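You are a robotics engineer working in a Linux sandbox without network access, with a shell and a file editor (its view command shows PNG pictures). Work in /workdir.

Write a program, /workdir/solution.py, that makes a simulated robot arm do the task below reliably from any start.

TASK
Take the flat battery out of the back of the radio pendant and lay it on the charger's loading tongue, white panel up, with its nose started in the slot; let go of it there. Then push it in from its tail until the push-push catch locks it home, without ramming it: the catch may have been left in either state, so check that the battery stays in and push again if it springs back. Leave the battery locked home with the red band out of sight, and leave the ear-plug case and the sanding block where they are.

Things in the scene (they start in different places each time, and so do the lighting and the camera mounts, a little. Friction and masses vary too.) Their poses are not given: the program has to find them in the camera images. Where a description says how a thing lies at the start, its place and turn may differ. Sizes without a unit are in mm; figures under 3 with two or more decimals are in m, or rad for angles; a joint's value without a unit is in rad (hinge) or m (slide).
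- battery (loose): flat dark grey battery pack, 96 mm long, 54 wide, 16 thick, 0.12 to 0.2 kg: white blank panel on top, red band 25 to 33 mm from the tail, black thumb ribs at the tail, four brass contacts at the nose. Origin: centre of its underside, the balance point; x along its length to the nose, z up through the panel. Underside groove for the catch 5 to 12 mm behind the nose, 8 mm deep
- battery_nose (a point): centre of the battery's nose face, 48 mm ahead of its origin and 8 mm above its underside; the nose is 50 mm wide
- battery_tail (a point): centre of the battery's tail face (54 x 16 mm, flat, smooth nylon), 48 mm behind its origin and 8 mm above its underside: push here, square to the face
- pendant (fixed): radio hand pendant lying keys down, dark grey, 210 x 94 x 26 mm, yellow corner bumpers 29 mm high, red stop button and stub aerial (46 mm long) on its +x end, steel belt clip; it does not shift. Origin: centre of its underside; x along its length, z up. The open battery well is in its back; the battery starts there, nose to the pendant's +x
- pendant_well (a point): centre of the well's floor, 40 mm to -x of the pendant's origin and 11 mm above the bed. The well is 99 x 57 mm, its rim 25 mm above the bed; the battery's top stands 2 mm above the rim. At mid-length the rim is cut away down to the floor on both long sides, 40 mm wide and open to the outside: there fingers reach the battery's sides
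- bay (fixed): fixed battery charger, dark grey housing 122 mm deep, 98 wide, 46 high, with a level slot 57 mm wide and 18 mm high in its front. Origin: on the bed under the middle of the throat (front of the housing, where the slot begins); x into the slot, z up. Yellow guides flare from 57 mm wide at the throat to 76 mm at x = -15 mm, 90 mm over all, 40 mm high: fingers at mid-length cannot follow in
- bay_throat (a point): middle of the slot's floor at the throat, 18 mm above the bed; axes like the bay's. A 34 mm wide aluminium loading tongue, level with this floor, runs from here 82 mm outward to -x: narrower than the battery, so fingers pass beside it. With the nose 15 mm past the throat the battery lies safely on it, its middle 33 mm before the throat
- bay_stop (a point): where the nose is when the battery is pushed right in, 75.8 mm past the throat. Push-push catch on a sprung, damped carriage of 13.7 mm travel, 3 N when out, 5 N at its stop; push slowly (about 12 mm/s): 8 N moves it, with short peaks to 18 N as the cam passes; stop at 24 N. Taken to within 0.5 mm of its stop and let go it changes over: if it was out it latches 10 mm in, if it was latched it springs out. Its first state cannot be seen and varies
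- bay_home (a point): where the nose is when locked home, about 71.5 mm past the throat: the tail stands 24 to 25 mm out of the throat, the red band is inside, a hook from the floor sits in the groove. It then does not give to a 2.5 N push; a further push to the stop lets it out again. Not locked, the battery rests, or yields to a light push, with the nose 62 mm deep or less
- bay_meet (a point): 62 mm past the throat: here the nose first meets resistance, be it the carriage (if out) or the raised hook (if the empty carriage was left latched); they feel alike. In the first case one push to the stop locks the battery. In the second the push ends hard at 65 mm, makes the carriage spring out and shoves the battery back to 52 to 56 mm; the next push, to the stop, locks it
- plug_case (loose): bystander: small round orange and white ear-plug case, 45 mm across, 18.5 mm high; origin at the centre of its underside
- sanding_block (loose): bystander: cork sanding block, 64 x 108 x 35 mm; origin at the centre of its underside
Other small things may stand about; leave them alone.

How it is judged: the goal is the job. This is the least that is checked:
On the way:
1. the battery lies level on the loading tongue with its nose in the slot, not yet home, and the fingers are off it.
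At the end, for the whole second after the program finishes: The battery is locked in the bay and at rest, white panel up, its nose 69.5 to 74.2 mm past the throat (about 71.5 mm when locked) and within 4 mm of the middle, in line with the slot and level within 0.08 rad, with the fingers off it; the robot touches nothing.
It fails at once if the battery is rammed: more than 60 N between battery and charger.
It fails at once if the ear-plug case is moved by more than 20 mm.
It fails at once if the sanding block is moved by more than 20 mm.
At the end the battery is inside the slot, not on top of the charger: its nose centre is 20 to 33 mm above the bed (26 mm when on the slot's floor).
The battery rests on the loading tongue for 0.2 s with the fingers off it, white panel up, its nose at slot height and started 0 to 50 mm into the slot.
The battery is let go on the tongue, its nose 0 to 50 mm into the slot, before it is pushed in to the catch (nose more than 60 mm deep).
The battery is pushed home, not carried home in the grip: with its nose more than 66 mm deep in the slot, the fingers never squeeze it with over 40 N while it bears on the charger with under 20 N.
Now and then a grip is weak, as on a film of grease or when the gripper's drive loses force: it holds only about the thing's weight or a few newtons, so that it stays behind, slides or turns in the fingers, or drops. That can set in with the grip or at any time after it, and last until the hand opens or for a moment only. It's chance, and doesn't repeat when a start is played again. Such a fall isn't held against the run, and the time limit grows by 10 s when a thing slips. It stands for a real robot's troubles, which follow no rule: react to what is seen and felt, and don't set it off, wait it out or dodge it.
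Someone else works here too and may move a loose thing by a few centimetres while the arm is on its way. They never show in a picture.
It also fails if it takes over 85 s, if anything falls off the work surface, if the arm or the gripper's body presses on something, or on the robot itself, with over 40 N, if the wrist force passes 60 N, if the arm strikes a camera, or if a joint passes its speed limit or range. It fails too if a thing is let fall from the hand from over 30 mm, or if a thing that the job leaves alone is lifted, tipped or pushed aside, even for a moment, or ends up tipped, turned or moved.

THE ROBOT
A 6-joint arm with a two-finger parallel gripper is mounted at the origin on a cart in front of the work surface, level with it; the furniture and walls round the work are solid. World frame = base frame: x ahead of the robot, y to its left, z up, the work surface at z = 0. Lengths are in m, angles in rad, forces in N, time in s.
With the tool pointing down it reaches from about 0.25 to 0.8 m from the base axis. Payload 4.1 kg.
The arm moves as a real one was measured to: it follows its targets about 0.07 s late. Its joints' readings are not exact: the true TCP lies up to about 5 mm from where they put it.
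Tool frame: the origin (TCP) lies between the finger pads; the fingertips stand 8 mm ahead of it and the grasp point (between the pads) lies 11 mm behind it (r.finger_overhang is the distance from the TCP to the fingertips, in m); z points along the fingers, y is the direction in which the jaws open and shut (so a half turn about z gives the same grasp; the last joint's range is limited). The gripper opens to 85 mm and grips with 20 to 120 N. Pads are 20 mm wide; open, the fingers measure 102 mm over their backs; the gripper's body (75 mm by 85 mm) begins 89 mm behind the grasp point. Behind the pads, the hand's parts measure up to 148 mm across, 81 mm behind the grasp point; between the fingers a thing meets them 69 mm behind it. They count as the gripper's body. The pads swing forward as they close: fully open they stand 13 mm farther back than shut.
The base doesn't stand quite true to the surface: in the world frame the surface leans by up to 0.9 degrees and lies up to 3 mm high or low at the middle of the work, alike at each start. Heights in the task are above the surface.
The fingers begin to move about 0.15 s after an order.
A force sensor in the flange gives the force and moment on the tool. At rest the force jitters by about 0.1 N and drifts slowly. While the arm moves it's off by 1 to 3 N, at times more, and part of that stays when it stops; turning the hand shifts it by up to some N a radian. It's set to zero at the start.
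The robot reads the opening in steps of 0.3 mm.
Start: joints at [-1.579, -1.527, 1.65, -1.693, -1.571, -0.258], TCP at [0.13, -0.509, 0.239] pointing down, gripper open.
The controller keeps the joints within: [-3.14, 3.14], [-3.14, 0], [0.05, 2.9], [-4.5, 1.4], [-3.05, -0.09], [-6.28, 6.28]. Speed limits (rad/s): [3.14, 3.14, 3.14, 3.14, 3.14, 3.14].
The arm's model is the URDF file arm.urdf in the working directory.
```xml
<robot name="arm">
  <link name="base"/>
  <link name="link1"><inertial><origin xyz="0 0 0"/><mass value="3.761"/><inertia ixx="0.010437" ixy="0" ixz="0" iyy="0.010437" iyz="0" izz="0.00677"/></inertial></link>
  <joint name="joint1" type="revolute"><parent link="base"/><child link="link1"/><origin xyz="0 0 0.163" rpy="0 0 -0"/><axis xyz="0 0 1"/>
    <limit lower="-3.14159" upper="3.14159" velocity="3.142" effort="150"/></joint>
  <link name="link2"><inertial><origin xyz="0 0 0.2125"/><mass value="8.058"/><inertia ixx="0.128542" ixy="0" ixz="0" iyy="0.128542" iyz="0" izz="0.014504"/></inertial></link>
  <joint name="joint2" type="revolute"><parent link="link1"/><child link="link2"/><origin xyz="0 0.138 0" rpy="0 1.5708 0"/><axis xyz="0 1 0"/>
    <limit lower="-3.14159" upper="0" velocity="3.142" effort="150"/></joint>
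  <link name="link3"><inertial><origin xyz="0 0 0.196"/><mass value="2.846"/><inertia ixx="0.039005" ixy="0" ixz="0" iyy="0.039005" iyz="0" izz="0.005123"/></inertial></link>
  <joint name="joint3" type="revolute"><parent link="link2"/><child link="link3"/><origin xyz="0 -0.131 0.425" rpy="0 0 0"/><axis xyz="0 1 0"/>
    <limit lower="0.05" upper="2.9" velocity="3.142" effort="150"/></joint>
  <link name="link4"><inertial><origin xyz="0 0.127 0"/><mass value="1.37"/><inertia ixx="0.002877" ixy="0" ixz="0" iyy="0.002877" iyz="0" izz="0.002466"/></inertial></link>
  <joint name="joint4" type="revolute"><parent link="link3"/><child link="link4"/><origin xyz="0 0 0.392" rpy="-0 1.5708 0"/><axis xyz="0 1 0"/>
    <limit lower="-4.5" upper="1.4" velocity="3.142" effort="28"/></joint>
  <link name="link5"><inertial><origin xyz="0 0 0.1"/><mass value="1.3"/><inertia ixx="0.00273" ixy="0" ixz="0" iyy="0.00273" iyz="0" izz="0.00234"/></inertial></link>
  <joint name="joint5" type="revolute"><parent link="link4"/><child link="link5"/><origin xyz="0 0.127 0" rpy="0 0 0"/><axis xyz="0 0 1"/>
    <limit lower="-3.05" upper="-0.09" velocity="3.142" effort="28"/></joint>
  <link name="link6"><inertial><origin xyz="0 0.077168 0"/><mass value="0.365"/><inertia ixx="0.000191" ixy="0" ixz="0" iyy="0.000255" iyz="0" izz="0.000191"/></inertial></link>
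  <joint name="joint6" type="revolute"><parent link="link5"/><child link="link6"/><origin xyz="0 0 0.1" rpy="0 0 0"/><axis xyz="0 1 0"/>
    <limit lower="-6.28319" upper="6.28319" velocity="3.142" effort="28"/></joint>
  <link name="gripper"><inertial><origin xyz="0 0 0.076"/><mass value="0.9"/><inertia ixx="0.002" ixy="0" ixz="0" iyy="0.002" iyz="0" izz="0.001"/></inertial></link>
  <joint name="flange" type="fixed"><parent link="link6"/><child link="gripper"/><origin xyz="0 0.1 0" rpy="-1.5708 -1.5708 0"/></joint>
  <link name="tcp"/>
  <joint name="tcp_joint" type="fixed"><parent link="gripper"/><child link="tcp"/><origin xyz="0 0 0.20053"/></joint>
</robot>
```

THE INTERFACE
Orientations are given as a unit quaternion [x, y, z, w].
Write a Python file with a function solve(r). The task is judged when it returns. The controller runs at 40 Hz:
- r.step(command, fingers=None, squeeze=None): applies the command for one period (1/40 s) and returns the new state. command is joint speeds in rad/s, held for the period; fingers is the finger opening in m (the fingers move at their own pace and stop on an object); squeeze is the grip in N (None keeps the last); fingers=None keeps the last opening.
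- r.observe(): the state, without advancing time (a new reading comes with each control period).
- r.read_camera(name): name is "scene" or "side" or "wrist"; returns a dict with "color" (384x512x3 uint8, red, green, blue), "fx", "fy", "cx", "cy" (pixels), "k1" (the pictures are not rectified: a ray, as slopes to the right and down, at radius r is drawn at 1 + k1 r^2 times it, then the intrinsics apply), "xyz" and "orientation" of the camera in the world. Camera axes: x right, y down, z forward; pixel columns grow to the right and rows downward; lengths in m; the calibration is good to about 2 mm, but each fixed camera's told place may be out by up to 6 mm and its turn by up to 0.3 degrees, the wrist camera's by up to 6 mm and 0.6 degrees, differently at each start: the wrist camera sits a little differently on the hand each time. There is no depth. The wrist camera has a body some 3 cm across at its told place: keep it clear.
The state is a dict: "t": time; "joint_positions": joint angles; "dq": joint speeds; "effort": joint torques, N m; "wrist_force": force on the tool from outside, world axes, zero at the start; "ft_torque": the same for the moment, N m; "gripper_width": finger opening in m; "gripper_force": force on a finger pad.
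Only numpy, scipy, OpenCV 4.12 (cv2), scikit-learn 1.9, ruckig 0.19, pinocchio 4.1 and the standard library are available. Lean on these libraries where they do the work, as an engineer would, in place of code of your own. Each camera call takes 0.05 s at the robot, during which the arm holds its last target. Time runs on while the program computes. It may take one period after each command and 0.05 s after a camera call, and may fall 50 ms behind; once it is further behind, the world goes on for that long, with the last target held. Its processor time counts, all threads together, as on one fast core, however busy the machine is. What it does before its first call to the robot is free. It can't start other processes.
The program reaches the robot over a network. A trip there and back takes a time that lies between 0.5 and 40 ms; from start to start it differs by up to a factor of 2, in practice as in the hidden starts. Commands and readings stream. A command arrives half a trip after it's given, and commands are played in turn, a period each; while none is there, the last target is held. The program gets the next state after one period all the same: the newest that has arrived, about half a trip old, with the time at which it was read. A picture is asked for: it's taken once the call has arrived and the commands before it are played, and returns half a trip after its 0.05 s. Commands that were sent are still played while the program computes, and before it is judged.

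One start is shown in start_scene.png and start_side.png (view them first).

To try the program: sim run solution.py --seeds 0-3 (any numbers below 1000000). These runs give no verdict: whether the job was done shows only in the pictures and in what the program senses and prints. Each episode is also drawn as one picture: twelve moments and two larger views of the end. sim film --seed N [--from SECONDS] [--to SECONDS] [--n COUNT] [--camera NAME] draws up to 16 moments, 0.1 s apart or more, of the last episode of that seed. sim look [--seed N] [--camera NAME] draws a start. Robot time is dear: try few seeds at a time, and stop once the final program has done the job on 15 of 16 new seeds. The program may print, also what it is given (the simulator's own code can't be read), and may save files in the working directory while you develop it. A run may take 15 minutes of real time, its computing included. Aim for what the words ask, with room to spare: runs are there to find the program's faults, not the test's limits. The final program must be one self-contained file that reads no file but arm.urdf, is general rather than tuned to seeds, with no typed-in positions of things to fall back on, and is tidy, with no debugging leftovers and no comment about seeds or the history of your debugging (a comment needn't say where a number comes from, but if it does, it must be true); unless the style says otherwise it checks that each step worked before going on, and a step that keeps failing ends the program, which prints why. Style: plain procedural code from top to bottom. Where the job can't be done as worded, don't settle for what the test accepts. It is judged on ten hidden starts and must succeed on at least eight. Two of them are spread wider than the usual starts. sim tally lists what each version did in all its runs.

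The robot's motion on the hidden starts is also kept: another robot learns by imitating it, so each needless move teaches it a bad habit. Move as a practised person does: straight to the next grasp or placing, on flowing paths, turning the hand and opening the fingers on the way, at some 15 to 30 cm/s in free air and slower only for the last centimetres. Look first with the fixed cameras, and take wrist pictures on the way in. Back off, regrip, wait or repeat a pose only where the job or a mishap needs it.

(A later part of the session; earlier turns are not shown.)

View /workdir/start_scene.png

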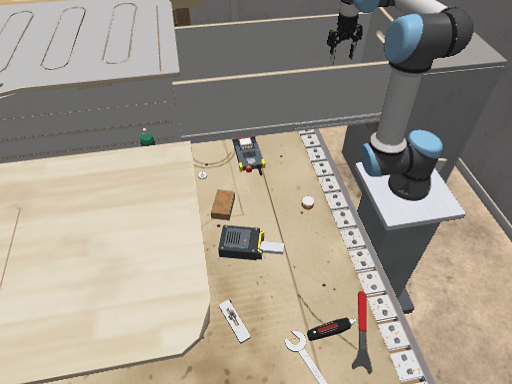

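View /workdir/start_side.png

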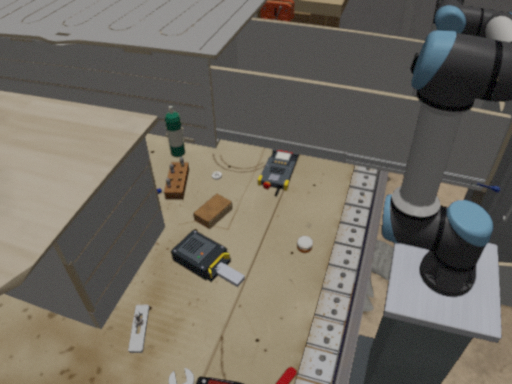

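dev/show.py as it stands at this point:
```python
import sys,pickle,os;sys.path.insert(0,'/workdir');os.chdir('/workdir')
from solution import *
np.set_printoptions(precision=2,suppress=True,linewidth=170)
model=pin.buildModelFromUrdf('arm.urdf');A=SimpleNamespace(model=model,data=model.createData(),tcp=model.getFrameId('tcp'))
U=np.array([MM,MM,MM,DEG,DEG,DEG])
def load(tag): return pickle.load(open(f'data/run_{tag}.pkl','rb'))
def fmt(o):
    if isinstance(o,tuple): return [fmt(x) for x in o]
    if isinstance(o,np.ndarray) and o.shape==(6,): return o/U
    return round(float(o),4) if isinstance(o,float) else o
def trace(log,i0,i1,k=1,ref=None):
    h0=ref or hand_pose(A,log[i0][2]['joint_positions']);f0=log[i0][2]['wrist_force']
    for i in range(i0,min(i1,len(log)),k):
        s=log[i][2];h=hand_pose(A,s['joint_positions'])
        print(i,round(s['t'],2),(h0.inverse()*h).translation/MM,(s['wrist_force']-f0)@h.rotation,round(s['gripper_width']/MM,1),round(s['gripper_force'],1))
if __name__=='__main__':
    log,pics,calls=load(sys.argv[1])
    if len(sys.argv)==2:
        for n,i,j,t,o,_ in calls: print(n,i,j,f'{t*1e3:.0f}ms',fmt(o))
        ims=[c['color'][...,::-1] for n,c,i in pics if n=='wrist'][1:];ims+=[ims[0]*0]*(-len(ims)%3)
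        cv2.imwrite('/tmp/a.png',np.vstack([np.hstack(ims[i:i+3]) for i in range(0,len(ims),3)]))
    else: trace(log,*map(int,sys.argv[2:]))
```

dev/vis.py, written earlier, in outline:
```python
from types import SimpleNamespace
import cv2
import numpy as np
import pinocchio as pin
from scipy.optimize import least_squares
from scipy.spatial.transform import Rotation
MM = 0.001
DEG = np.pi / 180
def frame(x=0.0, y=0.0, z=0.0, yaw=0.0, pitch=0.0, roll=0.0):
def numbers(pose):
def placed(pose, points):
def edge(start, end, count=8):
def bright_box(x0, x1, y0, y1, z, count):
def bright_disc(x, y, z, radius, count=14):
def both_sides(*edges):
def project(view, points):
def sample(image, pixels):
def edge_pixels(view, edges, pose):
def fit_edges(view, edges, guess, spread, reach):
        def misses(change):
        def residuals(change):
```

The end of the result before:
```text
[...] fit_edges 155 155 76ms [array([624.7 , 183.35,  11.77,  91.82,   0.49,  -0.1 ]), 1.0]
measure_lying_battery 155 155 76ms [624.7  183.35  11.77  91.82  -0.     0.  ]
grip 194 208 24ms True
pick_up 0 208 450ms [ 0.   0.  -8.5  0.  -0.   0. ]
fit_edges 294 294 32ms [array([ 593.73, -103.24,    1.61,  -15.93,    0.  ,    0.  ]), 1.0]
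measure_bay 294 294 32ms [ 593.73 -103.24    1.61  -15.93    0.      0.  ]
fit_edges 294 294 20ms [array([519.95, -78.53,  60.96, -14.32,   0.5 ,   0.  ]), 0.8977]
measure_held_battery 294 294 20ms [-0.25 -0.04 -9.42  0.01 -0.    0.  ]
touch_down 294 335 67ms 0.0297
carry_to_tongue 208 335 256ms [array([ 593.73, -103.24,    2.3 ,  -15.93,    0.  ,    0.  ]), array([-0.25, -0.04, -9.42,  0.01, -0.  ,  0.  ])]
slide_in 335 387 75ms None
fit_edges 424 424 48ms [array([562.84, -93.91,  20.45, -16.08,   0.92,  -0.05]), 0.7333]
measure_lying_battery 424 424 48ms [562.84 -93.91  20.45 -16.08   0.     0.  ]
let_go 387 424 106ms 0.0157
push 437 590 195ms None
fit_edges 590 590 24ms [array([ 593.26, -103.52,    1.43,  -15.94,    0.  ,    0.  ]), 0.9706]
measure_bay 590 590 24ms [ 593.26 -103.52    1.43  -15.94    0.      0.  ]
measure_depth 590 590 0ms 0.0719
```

```bash
cd /workdir; python3 dev/show.py 96905 318 400 2; python3 dev/show.py 96905 437 500 6;python3 dev/show.py 96905 500 595 2; python3 dev/show.py 58648 181 263 4
```

View /workdir/pics/film_8_0.png

View /tmp/a.png

```text
318 8.23 [0. 0. 0.] [0. 0. 0.] 51.0 43.1
320 8.28 [-0.03  0.   -1.87] [ 0.13  0.36 -0.65] 51.0 43.1
322 8.33 [-0.04  0.01 -2.93] [ 0.37 -0.59  0.19] 51.0 43.1
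324 8.38 [ 0.02  0.01 -3.52] [-0.19  0.03  0.15] 51.0 43.1
326 8.43 [ 0.06  0.01 -3.99] [-0.17 -0.25  0.09] 51.0 43.1
328 8.48 [ 0.08  0.   -4.47] [0.32 0.04 0.15] 51.0 43.1
330 8.53 [ 0.08  0.   -4.95] [0.03 0.63 0.33] 51.0 43.1
332 8.58 [ 0.18 -0.   -5.35] [-0.32  0.52  2.85] 51.0 43.4
334 8.63 [ 0.37 -0.02 -5.66] [-1.03 -0.13  9.35] 51.0 44.0
336 8.68 [ 0.7  -0.03 -5.68] [-1.71  0.22 12.26] 51.0 44.2
338 8.73 [ 0.79 -0.03 -5.63] [-1.18  0.38  9.31] 51.0 43.9
340 8.78 [ 0.89  0.02 -5.56] [-0.52  0.46  4.49] 51.0 43.5
342 8.83 [ 1.42  0.02 -5.37] [-0.81  0.31  2.57] 51.0 43.4
344 8.88 [ 2.36  0.02 -5.07] [-0.45  0.37  0.5 ] 51.0 43.2
346 8.93 [ 3.5   0.01 -4.85] [-0.86 -0.11 -0.16] 51.0 43.1
348 8.98 [ 4.73  0.01 -4.75] [-0.22 -0.34  0.27] 51.0 43.1
350 9.03 [ 5.97  0.   -4.73] [-0.07 -0.52  0.31] 51.0 43.1
352 9.08 [ 7.21  0.   -4.74] [-0.72 -0.47 -0.08] 51.0 43.1
354 9.13 [ 8.45  0.   -4.75] [-0.06  0.17 -0.11] 51.0 43.1
356 9.18 [ 9.7   0.01 -4.75] [-0.04  0.08  0.05] 51.0 43.1
358 9.23 [10.96  0.01 -4.75] [-0.39  0.18 -0.39] 51.0 43.1
360 9.28 [12.21  0.01 -4.75] [0.08 0.16 0.05] 51.0 43.1
362 9.33 [13.45  0.01 -4.75] [ 0.26  0.5  -0.49] 51.0 43.1
364 9.38 [14.71  0.   -4.75] [ 0.12  0.44 -0.56] 51.0 43.1
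366 9.43 [15.97  0.01 -4.75] [-0.41  0.17 -0.19] 51.0 43.1
368 9.48 [17.31  0.01 -4.75] [ 0.18  0.06 -0.37] 51.0 43.1
370 9.53 [18.77  0.01 -4.75] [ 0.35  0.18 -0.69] 51.0 43.1
372 9.58 [20.38  0.01 -4.75] [-0.21  0.15 -0.12] 51.0 43.1
374 9.63 [22.1   0.01 -4.74] [ 0.38  0.13 -0.25] 51.0 43.1
376 9.68 [23.84  0.01 -4.74] [ 0.36 -0.19 -0.23] 51.0 43.1
378 9.73 [25.59  0.01 -4.75] [ 0.18  0.14 -0.54] 51.0 43.1
380 9.78 [27.28  0.01 -4.75] [ 0.05 -0.07 -0.39] 51.0 43.1
382 9.83 [28.69  0.   -4.74] [0.44 0.39 0.05] 51.0 43.1
384 9.88 [29.59  0.   -4.75] [ 0.2  -0.13 -0.3 ] 51.0 43.1
386 9.93 [30.   -0.   -4.76] [-0.18  0.05  0.03] 51.0 43.1
388 9.98 [30.09  0.01 -4.77] [-0.07 -0.05  0.06] 51.0 43.1
390 10.03 [30.09  0.01 -4.77] [-0.04 -0.08 -0.03] 51.0 43.1
392 10.08 [30.09  0.   -4.76] [-0.08  0.05  0.07] 51.0 43.1
394 10.13 [30.1   0.   -4.74] [0.21 0.03 1.72] 57.2 0.0
396 10.18 [30.19 -0.01 -4.64] [0.12 0.06 1.78] 64.5 0.0
398 10.23 [30.16 -0.02 -4.61] [ 0.17 -0.04  1.71] 67.8 0.0
437 11.26 [0. 0. 0.] [0. 0. 0.] 39.5 0.0
443 11.41 [2.05 0.03 0.  ] [ 0.11 -0.28 -0.37] 26.0 0.0
449 11.56 [7.81 0.   0.01] [-0.47 -0.02  0.51] 26.0 0.0
455 11.71 [13.79 -0.   -0.01] [-0.16 -0.02  0.55] 26.0 0.1
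461 11.86 [19.79 -0.   -0.01] [-0.73 -0.24  0.5 ] 26.0 0.1
467 12.01 [25.79 -0.   -0.02] [-0.36 -0.55 -0.34] 26.0 0.1
473 12.16 [31.79 -0.   -0.01] [-0.45  0.39 -0.07] 26.0 0.1
479 12.31 [37.79  0.   -0.01] [-0.49  0.31  0.46] 26.0 0.1
485 12.46 [43.79 -0.01 -0.01] [-0.99  0.33  0.52] 26.0 0.1
491 12.61 [49.57 -0.01 -0.01] [-0.44  0.6   0.45] 26.0 0.1
497 12.76 [52.85 -0.01 -0.03] [-0.46  0.37  0.73] 26.0 0.1
500 12.83 [0. 0. 0.] [0. 0. 0.] 26.0 0.1
502 12.88 [ 0.42 -0.02 -0.07] [-3.63 -0.27  0.97] 26.0 1.9
504 12.93 [ 0.85 -0.01 -0.15] [-3.82 -0.51  0.85] 26.0 2.0
506 12.98 [ 1.41  0.   -0.17] [-3.72 -0.72  1.25] 26.0 2.1
508 13.03 [ 1.99  0.   -0.17] [-4.03 -0.56  1.25] 26.0 2.2
510 13.08 [ 2.57 -0.   -0.17] [-4.   -0.14  1.67] 26.0 2.3
512 13.13 [ 3.15 -0.   -0.18] [-4.76 -0.47  1.64] 26.0 2.4
514 13.18 [ 3.74 -0.01 -0.19] [-4.97 -0.26  1.39] 26.0 2.5
516 13.23 [ 4.31 -0.   -0.2 ] [-4.98 -0.51  1.23] 26.0 2.6
518 13.28 [ 4.9  -0.   -0.21] [-5.27 -1.17  0.96] 26.0 2.7
520 13.33 [ 5.48 -0.01 -0.21] [-5.88 -0.86  1.36] 26.0 2.7
522 13.38 [ 6.07 -0.   -0.22] [-5.69 -0.6   1.17] 26.0 2.8
524 13.43 [ 6.65 -0.01 -0.22] [-6.6  -0.39  1.81] 26.0 2.9
526 13.48 [ 7.23 -0.01 -0.23] [-6.7  -0.35  1.48] 26.0 3.0
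528 13.53 [ 7.81 -0.01 -0.24] [-6.57  0.02  1.39] 26.0 3.1
530 13.58 [ 8.4  -0.01 -0.25] [-6.   -0.6   1.64] 26.0 3.1
532 13.63 [ 9.03 -0.01 -0.24] [-5.49 -1.02  0.79] 26.0 2.8
534 13.68 [ 9.65 -0.01 -0.24] [-5.15 -0.58  0.98] 26.0 2.7
536 13.73 [10.25 -0.02 -0.24] [-5.09 -0.47  1.03] 26.0 2.8
538 13.78 [10.85 -0.01 -0.24] [-5.34 -0.41  1.3 ] 26.0 2.8
540 13.83 [11.44 -0.02 -0.24] [-5.86 -0.95  1.19] 26.0 2.8
542 13.88 [12.04 -0.02 -0.24] [-5.71 -0.47  1.12] 26.0 2.8
544 13.93 [12.65 -0.02 -0.24] [-5.78 -0.74  1.16] 26.0 2.7
546 13.98 [13.24 -0.02 -0.25] [-7.54 -0.66  2.77] 26.0 3.7
548 14.03 [13.76 -0.02 -0.28] [-7.06 -0.27  1.82] 26.0 3.3
550 14.08 [14.27 -0.02 -0.3 ] [-11.28  -0.48   3.39] 26.0 5.5
552 14.13 [14.4   0.03 -0.51] [-14.83  -0.32   4.06] 26.0 7.4
554 14.18 [14.5   0.07 -0.69] [-17.69  -0.42   5.3 ] 26.0 8.9
556 14.23 [14.58  0.09 -0.8 ] [-19.42  -0.61   5.72] 26.0 9.6
558 14.28 [14.64  0.1  -0.87] [-20.96  -0.46   6.4 ] 26.0 10.4
560 14.33 [14.68  0.12 -0.93] [-22.22  -0.63   6.71] 26.0 11.1
562 14.38 [14.68  0.13 -0.96] [-22.07  -0.72   6.61] 26.0 11.0
564 14.43 [14.59  0.1  -0.95] [-17.89  -0.89   2.95] 26.0 9.1
566 14.48 [14.34  0.05 -0.89] [-10.09  -0.75  -0.85] 26.0 5.1
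568 14.53 [13.95  0.05 -0.67] [-4.51 -0.21 -0.75] 26.0 2.5
570 14.58 [13.06  0.05 -0.45] [-3.81  0.05 -1.88] 26.0 2.3
572 14.63 [11.53  0.05 -0.38] [-2.7  -0.36 -1.69] 26.0 1.8
574 14.68 [ 9.28  0.04 -0.31] [ 0.8   0.3  -0.68] 26.0 0.0
576 14.73 [ 6.53 -0.   -0.08] [ 0.69 -0.45 -0.07] 26.0 0.0
578 14.78 [ 3.16 -0.01 -0.02] [ 0.64 -0.    0.25] 26.0 0.0
580 14.83 [-0.34 -0.   -0.  ] [-0.01 -0.37 -0.72] 26.0 0.0
582 14.88 [-3.84 -0.01  0.01] [ 0.64 -0.87 -1.05] 26.0 0.0
584 14.93 [-7.31 -0.    0.02] [ 0.41 -0.11 -0.71] 26.0 0.0
586 14.98 [-10.45   0.01   0.02] [-0.71 -0.1  -0.86] 26.0 0.0
588 15.03 [-12.63   0.02   0.02] [-0.14 -0.5  -0.31] 26.0 0.0
590 15.13 [-13.77   0.01   0.09] [ 0.01 -0.25 -0.05] 26.0 0.0
592 15.18 [-13.82  -0.     0.11] [ 0.16 -0.2  -0.22] 26.0 0.0
594 15.23 [-14.    0.    0.4] [ 0.85 -0.41 -0.71] 26.0 0.0
181 4.83 [0. 0. 0.] [0. 0. 0.] 51.0 43.7
185 4.93 [0.01 0.03 0.05] [-0.37 -0.48 -3.02] 51.0 43.4
189 5.03 [0.17 0.57 0.67] [-0.43  0.51 -8.14] 51.0 43.0
193 5.13 [0.2  0.68 4.56] [-0.03 -0.21 -8.35] 51.0 43.0
197 5.23 [ 0.22  0.69 12.48] [ 1.02  0.25 -9.24] 51.0 43.0
201 5.33 [ 0.88  1.1  24.64] [-1.39  0.72 -8.54] 51.0 43.0
205 5.43 [ 6.1   4.51 37.46] [-2.04 -0.75 -8.65] 51.0 43.0
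209 5.53 [20.   13.61 45.31] [-1.15 -1.67 -6.59] 51.0 43.0
213 5.63 [41.17 27.76 47.22] [ 1.04 -1.22 -7.61] 51.0 43.0
217 5.73 [64.49 43.34 47.29] [ 1.31  0.52 -8.12] 51.0 43.0
221 5.83 [87.83 58.91 47.32] [ 0.57 -1.39 -7.78] 51.0 43.0
225 5.93 [111.13  74.46  47.35] [ 0.66 -1.65 -8.44] 51.0 43.0
229 6.03 [134.42  90.01  47.38] [-0.03 -2.43 -6.39] 51.0 43.0
233 6.13 [157.71 105.55  47.43] [ 2.47 -1.97 -8.53] 51.0 43.0
237 6.23 [181.   121.08  47.46] [ 2.13 -0.57 -7.75] 51.0 43.0
241 6.33 [204.28 136.63  47.5 ] [ 1.55 -2.34 -9.41] 51.0 43.0
245 6.43 [227.56 152.17  47.53] [ 3.86 -1.97 -7.52] 51.0 43.0
249 6.53 [250.72 167.63  47.57] [ 3.28 -1.87 -8.26] 51.0 43.0
253 6.63 [271.54 181.57  47.6 ] [ 3.44 -1.81 -8.  ] 51.0 43.0
257 6.73 [285.22 190.68  47.7 ] [ 2.56 -2.42 -7.18] 51.0 43.0
261 6.83 [290.33 194.16  47.66] [ 3.26 -1.32 -8.96] 51.0 43.0
```

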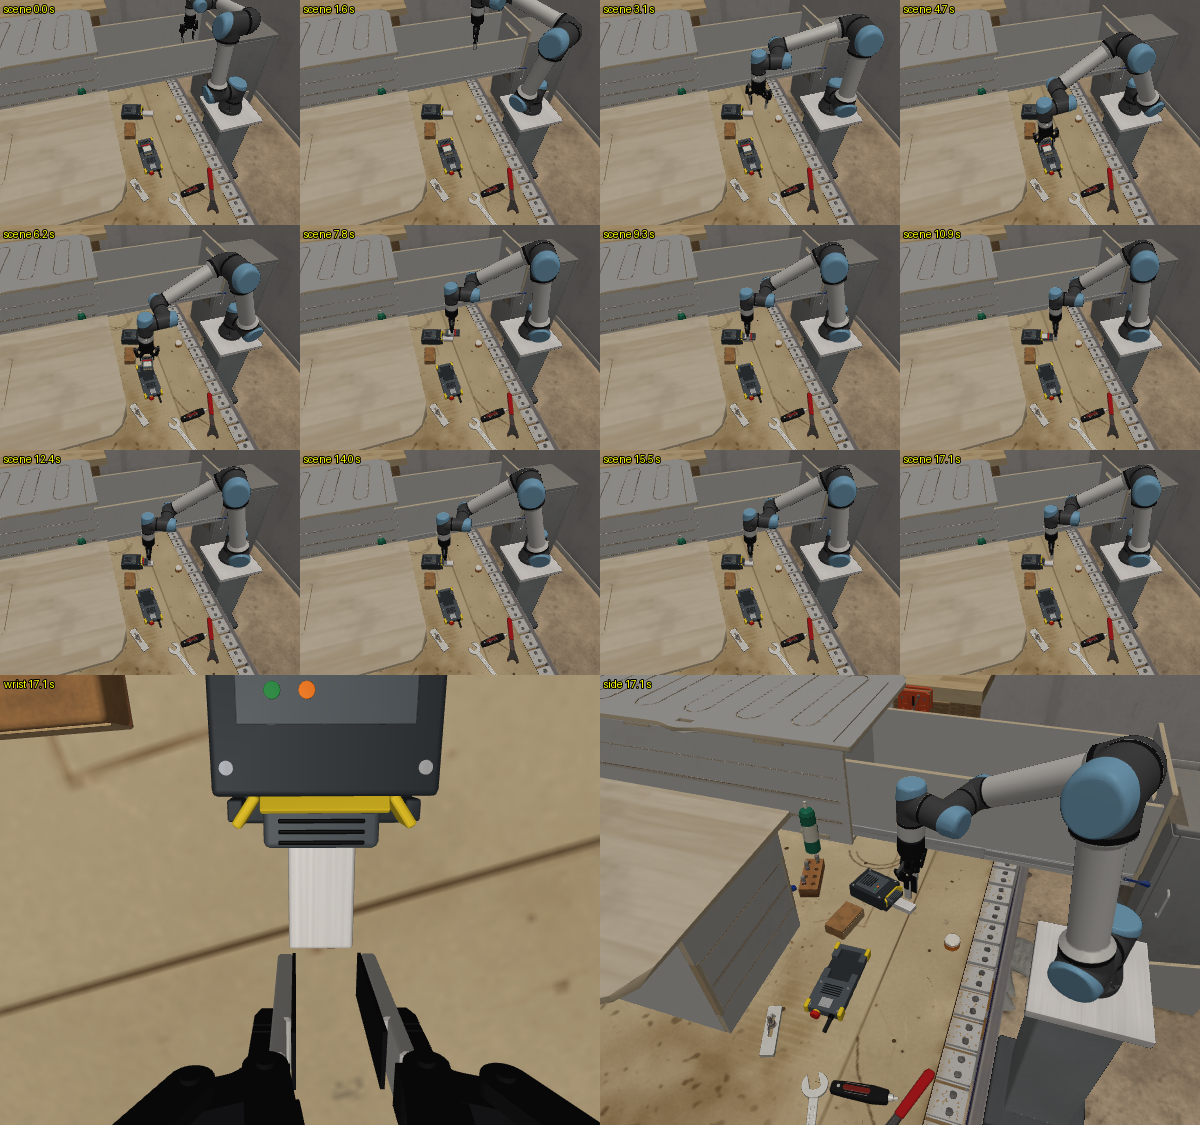

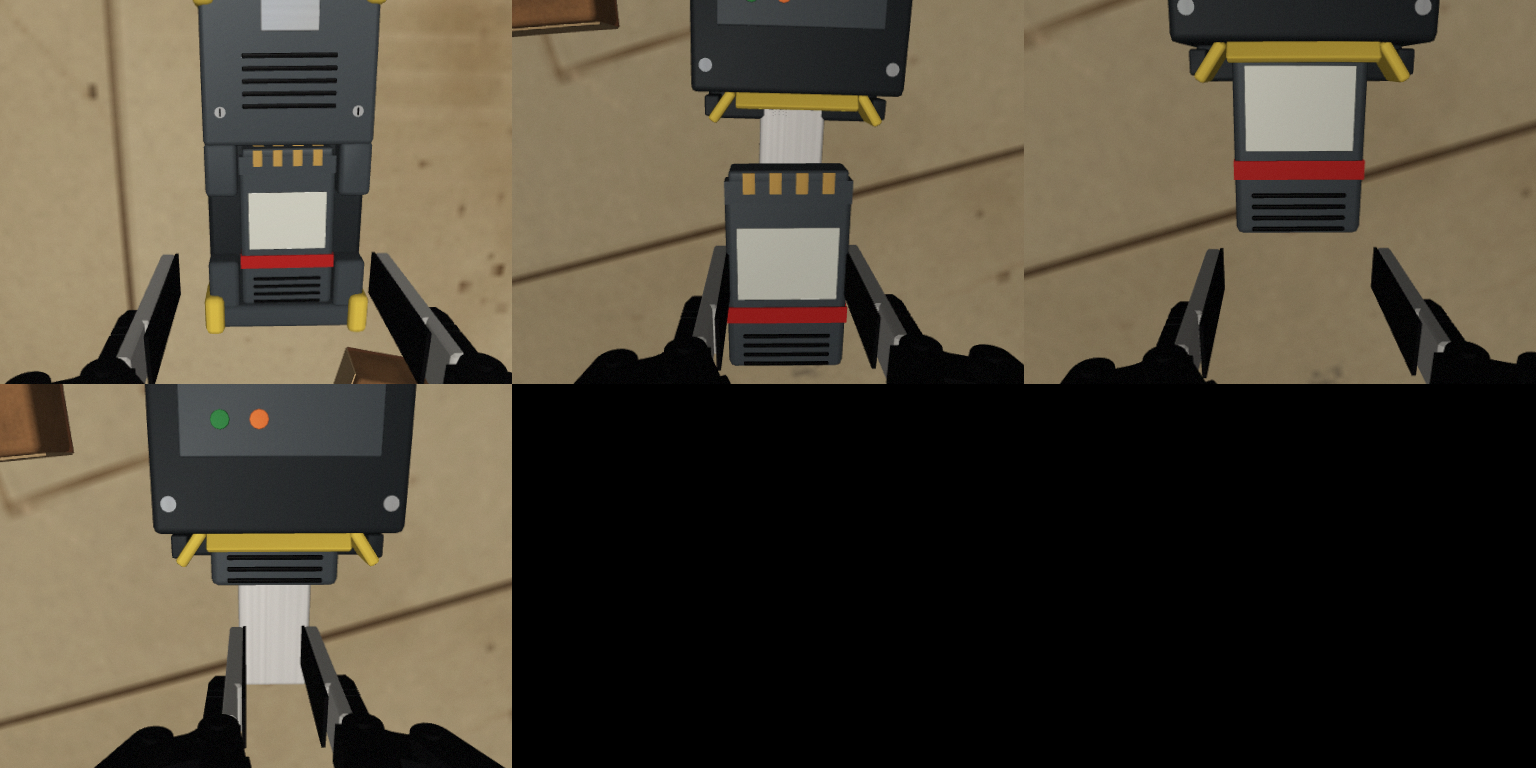

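```bash
cd /workdir; sim run dev/run.py --seeds 2-9
```

```text
seed 2: ran (16.56 s, 0.12 s of it while the program computed)
  peaks (forces smoothed over 0.04 s; joint_speed as a share of its limit): {'wrist_N': 24.13, 'joint_speed': 0.32}
  printed:
    Battery laid on the tongue, nose 15.4 mm in.
    Battery locked home, nose 72.0 mm in.
    tag 50362
seed 3: ran (16.48 s)
  peaks (forces smoothed over 0.04 s; joint_speed as a share of its limit): {'wrist_N': 24.21, 'joint_speed': 0.19}
  printed:
    Battery laid on the tongue, nose 15.5 mm in.
    Battery locked home, nose 71.8 mm in.
    tag 45944
seed 4: ran (19.76 s, 0.07 s of it while the program computed)
  peaks (forces smoothed over 0.04 s; joint_speed as a share of its limit): {'wrist_N': 23.43, 'joint_speed': 0.56}
  printed:
    Battery laid on the tongue, nose 15.8 mm in.
    The battery sprang back to 53.3 mm.
    Battery locked home, nose 71.5 mm in.
    tag 05720
seed 5: ran (22.69 s)
  peaks (forces smoothed over 0.04 s; joint_speed as a share of its limit): {'wrist_N': 24.4, 'joint_speed': 0.37}
  printed:
    The battery slipped out of the fingers.
    Battery laid on the tongue, nose 15.8 mm in.
    The battery sprang back to 53.6 mm.
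    Battery locked home, nose 71.6 mm in.
    tag 47044
seed 6: ran (18.78 s)
  peaks (forces smoothed over 0.04 s; joint_speed as a share of its limit): {'wrist_N': 24.48, 'joint_speed': 0.26}
  printed:
    Battery laid on the tongue, nose 15.7 mm in.
    The battery sprang back to 53.5 mm.
    Battery locked home, nose 71.6 mm in.
    tag 73150
seed 7: ran (8.74 s, 0.06 s of it while the program computed)
  peaks (forces smoothed over 0.04 s; joint_speed as a share of its limit): {'wrist_N': 13.66, 'joint_speed': 0.26}
  printed:
    Stopped: the wrist camera cannot make out the charger.
    tag 64918
seed 8: ran (18.11 s, 0.07 s of it while the program computed)
  peaks (forces smoothed over 0.04 s; joint_speed as a share of its limit): {'wrist_N': 23.98, 'joint_speed': 0.21}
  printed:
    Battery laid on the tongue, nose 15.4 mm in.
    The battery sprang back to 53.2 mm.
    Battery locked home, nose 71.6 mm in.
    tag 45214
seed 9: ran (16.11 s)
  peaks (forces smoothed over 0.04 s; joint_speed as a share of its limit): {'wrist_N': 22.74, 'joint_speed': 0.63}
  printed:
    Battery laid on the tongue, nose 15.8 mm in.
    Battery locked home, nose 71.7 mm in.
    tag 68490
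seed 2 drawn, picture: /workdir/pics/film_16_2.png
seed 3 drawn, picture: /workdir/pics/film_16_3.png
seed 4 drawn, picture: /workdir/pics/film_16_4.png
seed 5 drawn, picture: /workdir/pics/film_16_5.png
seed 6 drawn, picture: /workdir/pics/film_16_6.png
seed 7 drawn, picture: /workdir/pics/film_16_7.png
seed 8 drawn, picture: /workdir/pics/film_16_8.png
seed 9 drawn, picture: /workdir/pics/film_16_9.png
8 run
```

```bash
cd /workdir; python3 dev/show.py 47044 | grep -v search; cp /tmp/a.png /tmp/b.png; python3 dev/show.py 47044 160 240 2;  python3 dev/show.py 64918
```

View /tmp/a.png

View /tmp/b.png

View /workdir/pics/film_16_7.png

```text
fit_edges 0 0 15ms [array([ 129.89, -512.32,  236.77,  -76.05,   -0.02,   -0.  ]), 1.0]
locate 0 0 62ms [493.07 243.36   0.    -5.93   0.     0.  ]
locate 0 0 36ms [ 572.38 -204.69   11.     49.6    -0.      0.  ]
fit_edges 124 124 20ms [array([ 576.79, -199.9 ,   14.65,   51.22,    0.42,   -0.69]), 1.0]
measure_lying_battery 124 124 20ms [ 576.79 -199.9    14.65   51.22   -0.      0.  ]
grip 162 176 15ms True
pick_up 0 176 219ms [ 0.   0.  -8.5  0.  -0.   0. ]
carry_to_tongue 176 198 25ms [array([493.07, 243.36,   0.  ,  -5.93,   0.  ,   0.  ]), None]
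locate 253 253 20ms None
locate 253 253 56ms [ 572.53 -204.78   11.     49.76   -0.      0.  ]
find_again 198 253 152ms [ 572.53 -204.78   11.     49.76   -0.      0.  ]
fit_edges 278 278 28ms [array([ 576.78, -199.89,   14.77,   51.39,    0.21,   -0.79]), 1.0]
measure_lying_battery 278 278 28ms [ 576.78 -199.89   14.77   51.39   -0.      0.  ]
grip 316 330 14ms True
pick_up 253 330 125ms [ 0.   0.  -8.5  0.  -0.   0. ]
fit_edges 430 430 24ms [array([494.4 , 248.28,   0.06,  -6.43,   0.  ,   0.  ]), 1.0]
measure_bay 430 430 24ms [494.4  248.28   0.06  -6.43   0.     0.  ]
fit_edges 430 430 20ms [array([427.33, 250.01,  60.99,  -5.78,   0.31,  -0.  ]), 0.9545]
measure_held_battery 430 430 20ms [-0.01 -0.01 -9.42  0.05 -0.    0.  ]
touch_down 430 469 53ms 0.0283
carry_to_tongue 330 469 234ms [array([494.4 , 248.28,   0.88,  -6.43,   0.  ,   0.  ]), array([-0.01, -0.01, -9.42,  0.05, -0.  ,  0.  ])]
slide_in 469 521 65ms None
fit_edges 558 558 47ms [array([462.54, 252.92,  18.96,  -6.53,   0.19,   0.33]), 0.7778]
measure_lying_battery 558 558 47ms [462.54 252.92  18.96  -6.53   0.     0.  ]
let_go 521 558 103ms 0.0158
push 571 688 167ms None
fit_edges 688 688 20ms [array([494.2 , 248.13,  -0.25,  -6.46,   0.  ,   0.  ]), 1.0]
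measure_bay 688 688 20ms [494.2  248.13  -0.25  -6.46   0.     0.  ]
measure_depth 688 688 0ms 0.0536
push 688 805 144ms None
fit_edges 805 805 16ms [array([494.21, 248.13,  -0.25,  -6.46,   0.  ,   0.  ]), 1.0]
measure_bay 805 805 16ms [494.21 248.13  -0.25  -6.46   0.     0.  ]
measure_depth 805 805 4ms 0.0716
160 4.23 [0. 0. 0.] [0. 0. 0.] 68.1 0.0
162 4.28 [ 0.02 -0.04 -0.16] [ 0.29 -0.12  0.19] 68.1 0.0
164 4.33 [ 0.02 -0.08 -0.15] [0.16 0.19 0.19] 68.1 0.0
166 4.38 [ 0.02 -0.11 -0.11] [ 0.04 -0.03  0.41] 68.1 0.0
168 4.43 [ 0.03 -0.12 -0.09] [ 0.18 -0.17  0.21] 65.5 0.0
170 4.48 [ 0.02 -0.12 -0.08] [ 0.19 -0.04  0.11] 58.2 0.0
172 4.53 [ 0.04 -0.34  0.22] [-1.79  5.36 20.93] 51.3 39.0
174 4.58 [ 0.1  -0.59  0.56] [ 0.04 -0.64  7.58] 51.3 42.8
176 4.63 [ 0.1  -0.58  0.56] [ 0.14 -0.69  7.12] 51.3 42.7
178 4.68 [ 0.1  -0.58  0.57] [ 0.18 -0.55  6.74] 51.3 42.7
180 4.73 [ 0.09 -0.5   0.54] [ 0.44 -0.45  2.98] 51.3 42.4
182 4.78 [ 0.04 -0.26  0.66] [-0.2  -0.15 -1.5 ] 52.3 27.4
184 4.83 [ 0.01 -0.01  1.26] [ 0.17 -0.2  -1.09] 53.6 4.6
186 4.88 [0.   0.04 2.8 ] [ 0.25  1.28 -1.22] 54.0 2.3
188 4.93 [0.   0.05 5.24] [ 0.14  0.7  -0.8 ] 54.0 1.9
190 4.98 [-0.01  0.05  8.66] [-0.09  0.19 -0.88] 54.0 1.4
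192 5.03 [-0.01  0.04 13.2 ] [ 1.09  0.37 -0.62] 52.0 0.0
194 5.08 [ 0.08  0.19 18.83] [ 1.18  0.64 -0.66] 40.5 0.0
196 5.13 [ 0.44  0.63 25.09] [ 0.6 -0.6  1. ] 28.6 0.0
198 5.18 [ 0.9   0.97 30.03] [ 0.29 -0.35  1.98] 16.4 0.0
200 5.23 [ 1.13  1.12 32.11] [ 0.29 -0.2   0.95] 4.3 0.0
202 5.28 [ 1.14  1.34 32.37] [ 0.32 -0.32  0.07] 0.0 0.0
204 5.33 [ 1.11  1.46 32.25] [ 0.27 -0.39 -0.56] 2.3 0.0
206 5.38 [ 1.09  1.51 32.16] [ 0.55 -0.3  -0.37] 9.5 0.0
208 5.43 [ 1.08  1.54 32.1 ] [ 0.43 -0.44 -0.1 ] 17.1 0.0
210 5.48 [ 1.08  1.54 32.09] [ 0.14 -0.56 -0.49] 24.7 0.0
212 5.53 [ 1.08  1.53 32.08] [ 0.32 -0.6  -0.41] 32.2 0.0
214 5.58 [ 1.08  1.54 32.07] [ 0.53 -0.45 -0.37] 39.8 0.0
216 5.63 [ 1.08  1.54 32.07] [ 0.26 -0.45 -0.3 ] 47.0 0.0
218 5.68 [ 1.08  1.54 32.07] [ 0.39 -0.53 -0.15] 54.6 0.0
220 5.73 [ 1.08  1.54 32.07] [ 0.37 -0.5  -0.27] 62.2 0.0
222 5.78 [ 1.08  1.54 32.08] [ 0.23 -0.62 -0.22] 67.8 0.0
224 5.83 [ 1.07  1.59 32.21] [ 0.04 -0.44 -0.34] 68.1 0.0
226 5.88 [ 1.07  1.61 32.74] [ 0.32 -0.19 -0.28] 68.1 0.0
228 5.93 [ 1.05  1.66 34.03] [ 0.18  0.22 -0.46] 68.1 0.0
230 5.98 [ 1.04  1.71 36.41] [ 0.05  0.05 -0.23] 68.1 0.0
232 6.03 [ 1.04  1.75 40.14] [ 0.19 -0.5  -1.38] 68.1 0.0
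234 6.08 [ 1.04  1.77 45.43] [ 0.55 -0.23 -1.28] 68.1 0.0
236 6.13 [ 1.03  1.79 52.44] [ 0.43 -0.   -1.19] 68.1 0.0
238 6.18 [ 1.03  1.77 61.18] [-0.61 -0.93 -0.82] 68.1 0.0
fit_edges 0 0 40ms [array([ 131.74, -507.18,  241.1 ,  -75.2 ,    0.02,   -0.06]), 1.0]
search 0 0 251ms [np.float32(0.98502856), 0.5437, -0.3155, 0.0988]
search 0 0 304ms [np.float32(0.95483816), 0.5517, -0.3111, 0.1191]
locate 0 0 555ms [ 547.69 -313.3     0.      6.24   -0.      0.  ]
search 0 0 35ms [np.float32(0.978659), 0.4536, 0.1183, 1.6717]
search 0 0 28ms [np.float32(0.9659883), 0.4577, 0.1195, 1.678]
locate 0 0 63ms [455.68 118.9   11.    95.96  -0.     0.  ]
fit_edges 138 138 40ms [array([462.42, 117.51,  12.89,  96.1 ,   0.76,  -0.21]), 1.0]
measure_lying_battery 138 138 40ms [462.42 117.51  12.89  96.1   -0.     0.  ]
grip 176 190 16ms True
pick_up 0 190 360ms [ 0.   0.  -8.5  0.  -0.   0. ]
fit_edges 285 285 16ms [array([ 553.28, -314.97,   -2.07,    7.02,    0.  ,    0.  ]), 0.6912]
fit_edges 285 285 16ms [array([ 553.27, -314.96,   -2.12,    7.02,    0.  ,    0.  ]), 0.6912]
fit_edges 285 285 20ms [array([ 553.34, -315.11,   -1.33,    7.05,    0.  ,    0.  ]), 0.6765]
fit_edges 285 285 20ms [array([ 553.27, -314.96,   -2.12,    7.02,    0.  ,    0.  ]), 0.6765]
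fit_edges 285 285 28ms [array([ 553.31, -315.04,   -1.73,    7.03,    0.  ,    0.  ]), 0.6765]
fit_edges 285 285 24ms [array([ 553.27, -314.96,   -2.12,    7.02,    0.  ,    0.  ]), 0.6912]
```

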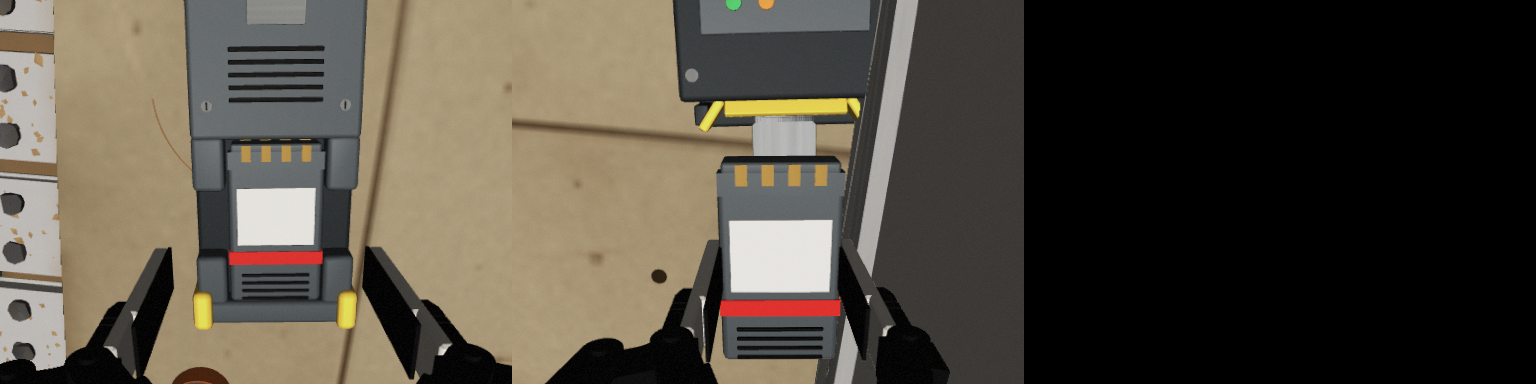

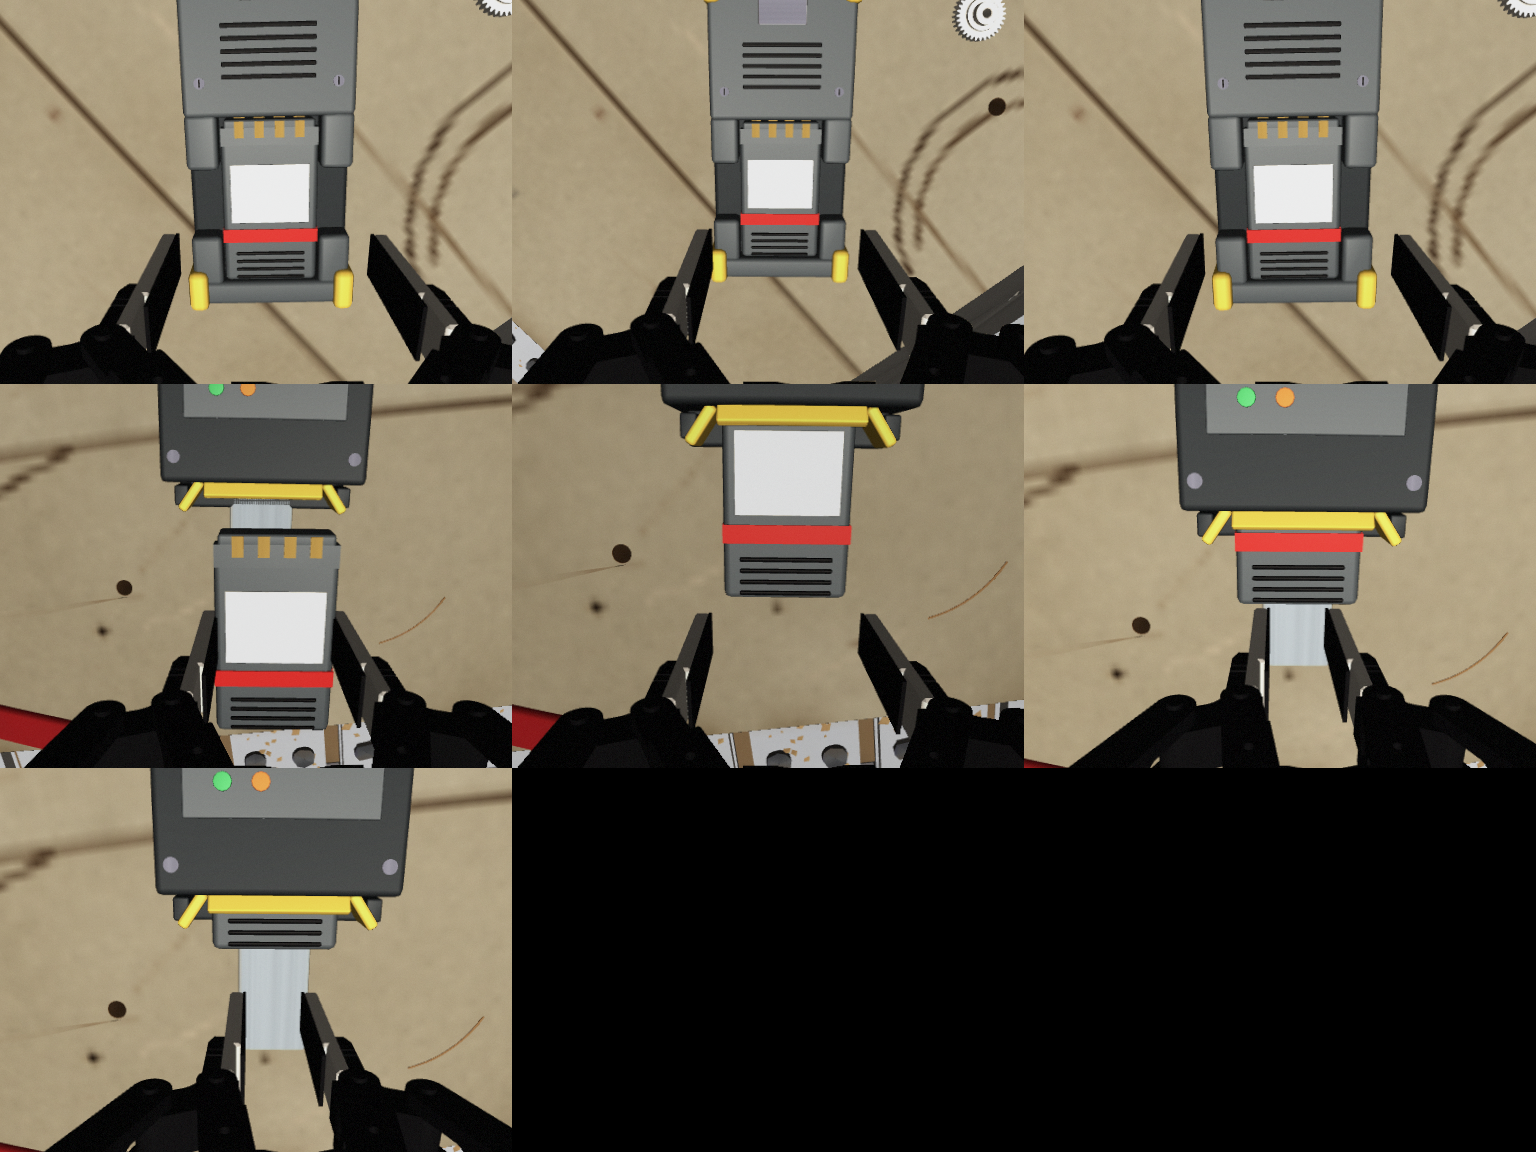

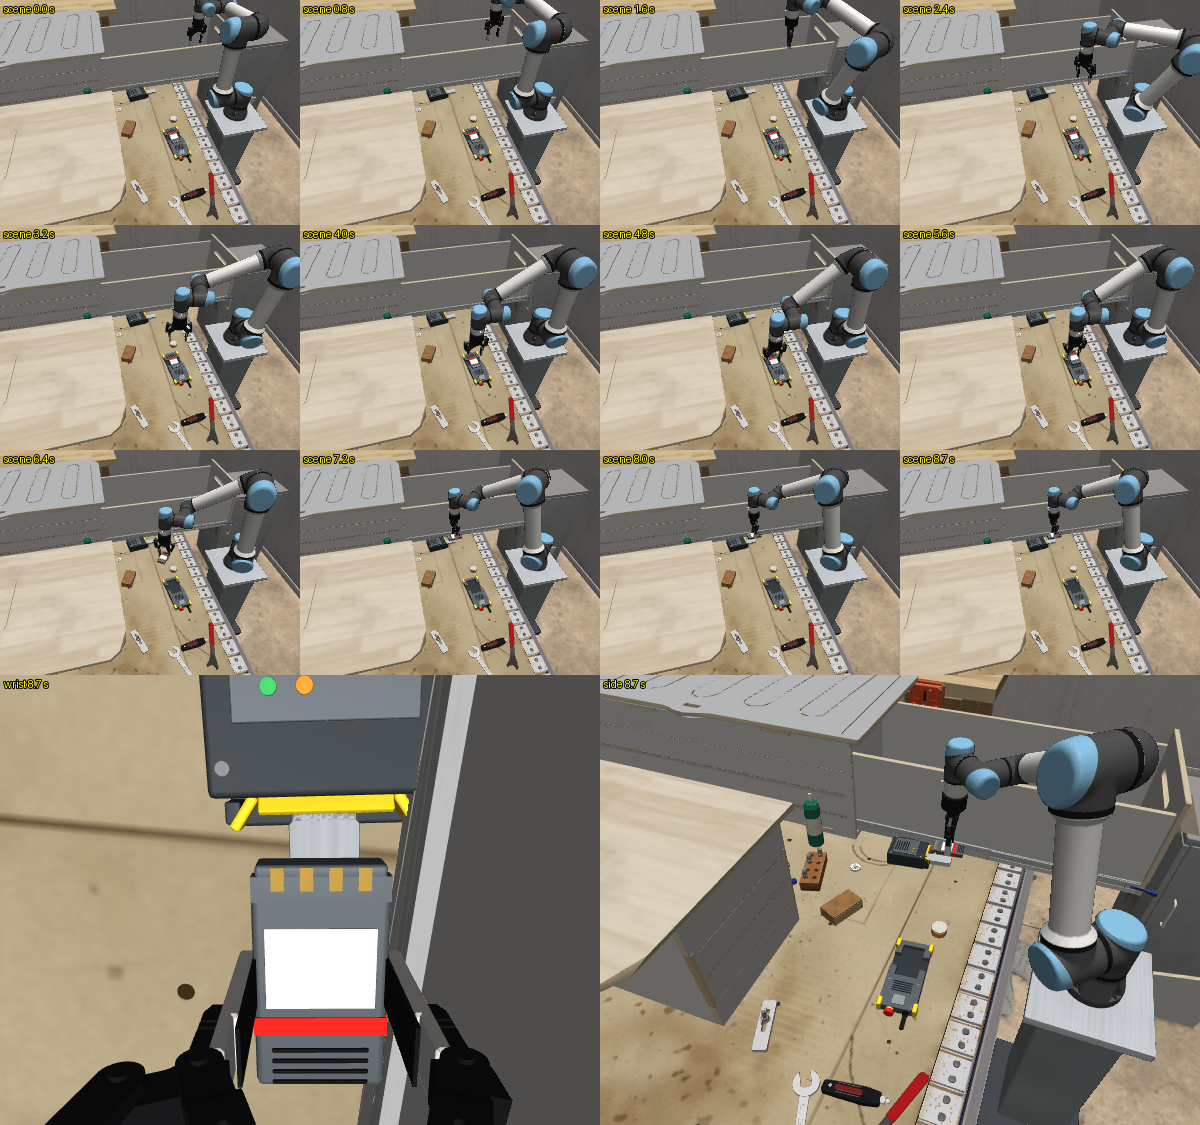

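```bash
cd /workdir; cat > dev/cal.py <<'E'
import sys;sys.path.insert(0,'dev')
from show import *
import glob,solution as S
from vis import as_view
def views(tag):
    log,pics,calls=load(tag);w=[(c,i) for n,c,i in pics if n=='wrist']
    H=hand_pose(A,log[0][2]['joint_positions']);v=as_view(w[0][0]);told=H.inverse()*v.pose
    f,_=fit_edges(v,FINGER_EDGES,H,[4*MM]*3+[.5*DEG,.1*DEG,.1*DEG],28);m=f.inverse()*v.pose
    out=[]
    for n,c,i in pics:
        v=as_view(c)
        if n=='wrist': v.hand=v.pose*told.inverse();v.pose=v.hand*m
        out.append(v)
    return out,calls,log
def resid(v,E,p):
    im=cv2.GaussianBlur(v.color[...,0].astype('f4'),(0,0),.8);u,n=edge_pixels(v,E,p);o=np.arange(-3,3.1,.1)
    B=u[:,None]+o[:,None]*n[:,None];d=sample(im,B-.75*n[:,None])-sample(im,B+.75*n[:,None]);wt=np.maximum(d-.6*d.max(1,keepdims=True),0)+1e-9
    return np.where((d.max(1)>6)&(u[:,1]>3),wt@o/wt.sum(1),np.nan)
if __name__=='__main__':
  rows=[];RB=[];RT=[];tl=[]
  PL=both_sides(edge((29.4,37.5,46.3),(29.4,0,46.3),6),edge((48,37.5,46.3),(29.4,37.5,46.3),6),edge((-0.5,28.9,42),(-7.5,28.9,42),3),edge((-1,33,40),(-12,41,40),4),edge((-13,37.3,40),(-8,33.8,40),3))
  for f in glob.glob('data/run_*.pkl'):
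    V,calls,log=views(f[9:14])
    b=[c for c in calls if c[0]=='measure_lying_battery'][0];rows.append([*b[4][:2]/MM,1,0,0,b[4][2]/MM-11])
    RT.append(resid(V[b[5]-1],BATTERY_EDGES,frame(*b[4])))
    p=[c for c in calls if c[0]=='fit_edges'][1][4][0];tl.append(pin.log3(frame(*p).rotation@frame(yaw=p[3]).rotation.T)/DEG)
    for c in calls:
        if c[0]=='measure_bay':
            rows.append([*c[4][:2]/MM,0,1,0,c[4][2]/MM]);RB.append(resid(V[c[5]-1],np.vstack([BAY_EDGES,PL]),frame(*c[4])))
        if c[0]=='carry_to_tongue' and c[4][1] is not None: rows.append([*(frame(*c[4][0])*frame(x=-.06)).translation[:2]/MM,0,0,1,c[4][0][2]/MM])
  r=np.array(rows);x=np.linalg.lstsq(r[:,:5]-[550,0,0,0,0],r[:,5],rcond=None)[0];print('slope deg',x[:2]/DEG,x[2:],(r[:,5]-(r[:,:5]-[550,0,0,0,0])@x).std())
  print('tilt by vision',np.mean(tl,0),np.std(tl,0))
  print(np.nanmedian(RT,0));m=np.nanmedian(RB,0);n=len(BAY_EDGES);print(m[:n].reshape(2,-1));print(m[n:].reshape(2,-1));print(np.nanstd(RB,0)[n:].reshape(2,-1))
E
python3 dev/cal.py
```

```text
slope deg [-0.21 -0.36] [2.26 1.07 1.89] 0.24258079246769154
tilt by vision [-0.58 -0.31  0.  ] [0.12 0.21 0.  ]
[-0.39 -0.43 -0.38 -0.37 -0.32 -0.27 -0.26 -0.24 -0.13 -0.17 -0.1  -0.16 -0.15 -0.21 -0.28 -0.23  0.41  0.34  0.33  0.45  0.45  0.36  0.42  0.52  0.19  0.16  0.21  0.21
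  0.21  0.16  0.1   0.05 -0.07 -0.    0.02  0.06  0.1   0.17 -0.16 -0.15 -0.15 -0.08 -0.06 -0.09 -0.01  0.08  0.05  0.11  0.1   0.16  0.18  0.17  0.16  0.12  0.06  0.05
 -0.24 -0.18 -0.15 -0.17  0.55  0.42  0.3   0.28 -0.27 -0.22 -0.12 -0.23  0.43  0.39  0.3   0.26 -0.31 -0.24 -0.15 -0.13  0.48  0.47  0.24  0.29 -0.24 -0.32 -0.12 -0.15
  0.5   0.47  0.22  0.2 ]
[[ 0.18  0.18  0.23  0.27  0.33  0.34  0.31  0.34  0.3   0.24  0.16  0.13  0.13  0.19  0.06  0.1   0.08  0.04  0.03  0.07 -0.04 -0.06 -0.05 -0.08  0.11  0.13  0.13
   0.14  0.18  0.2   0.27  0.07  0.09  0.08]
 [ 0.12  0.23  0.36  0.47  0.56  0.52  0.54  0.45  0.34  0.22  0.11  0.04  0.02  0.06  0.12  0.09  0.11  0.16  0.14  0.08  0.05  0.02  0.02  0.02  0.1   0.11  0.13
   0.16  0.18  0.16  0.3   0.24 -0.03  0.  ]]
[[ 0.18  0.23  0.21  0.27  0.22  0.21 -1.24 -1.45 -1.31 -1.34 -1.36 -1.28 -1.63 -0.52 -0.46  2.15  1.74  1.52  1.29  0.39  0.72  1.05]
 [ 0.16  0.16  0.2   0.21  0.21  0.23 -0.87 -0.94 -0.9  -0.96 -1.02 -1.01 -1.77 -0.16  0.26  1.78  1.33  1.21  0.96  0.99  1.23  1.23]]
[[0.16 0.18 0.18 0.16 0.19 0.2  0.17 0.18 0.15 0.16 0.17 0.12 0.23 0.2  0.28 0.24 0.25 0.22 0.21 0.51 0.54 0.3 ]
 [0.17 0.19 0.19 0.23 0.18 0.2  0.23 0.31 0.27 0.29 0.29 0.25 0.28 0.28 0.33 0.26 0.26 0.23 0.21 0.25 0.21 0.19]]
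```

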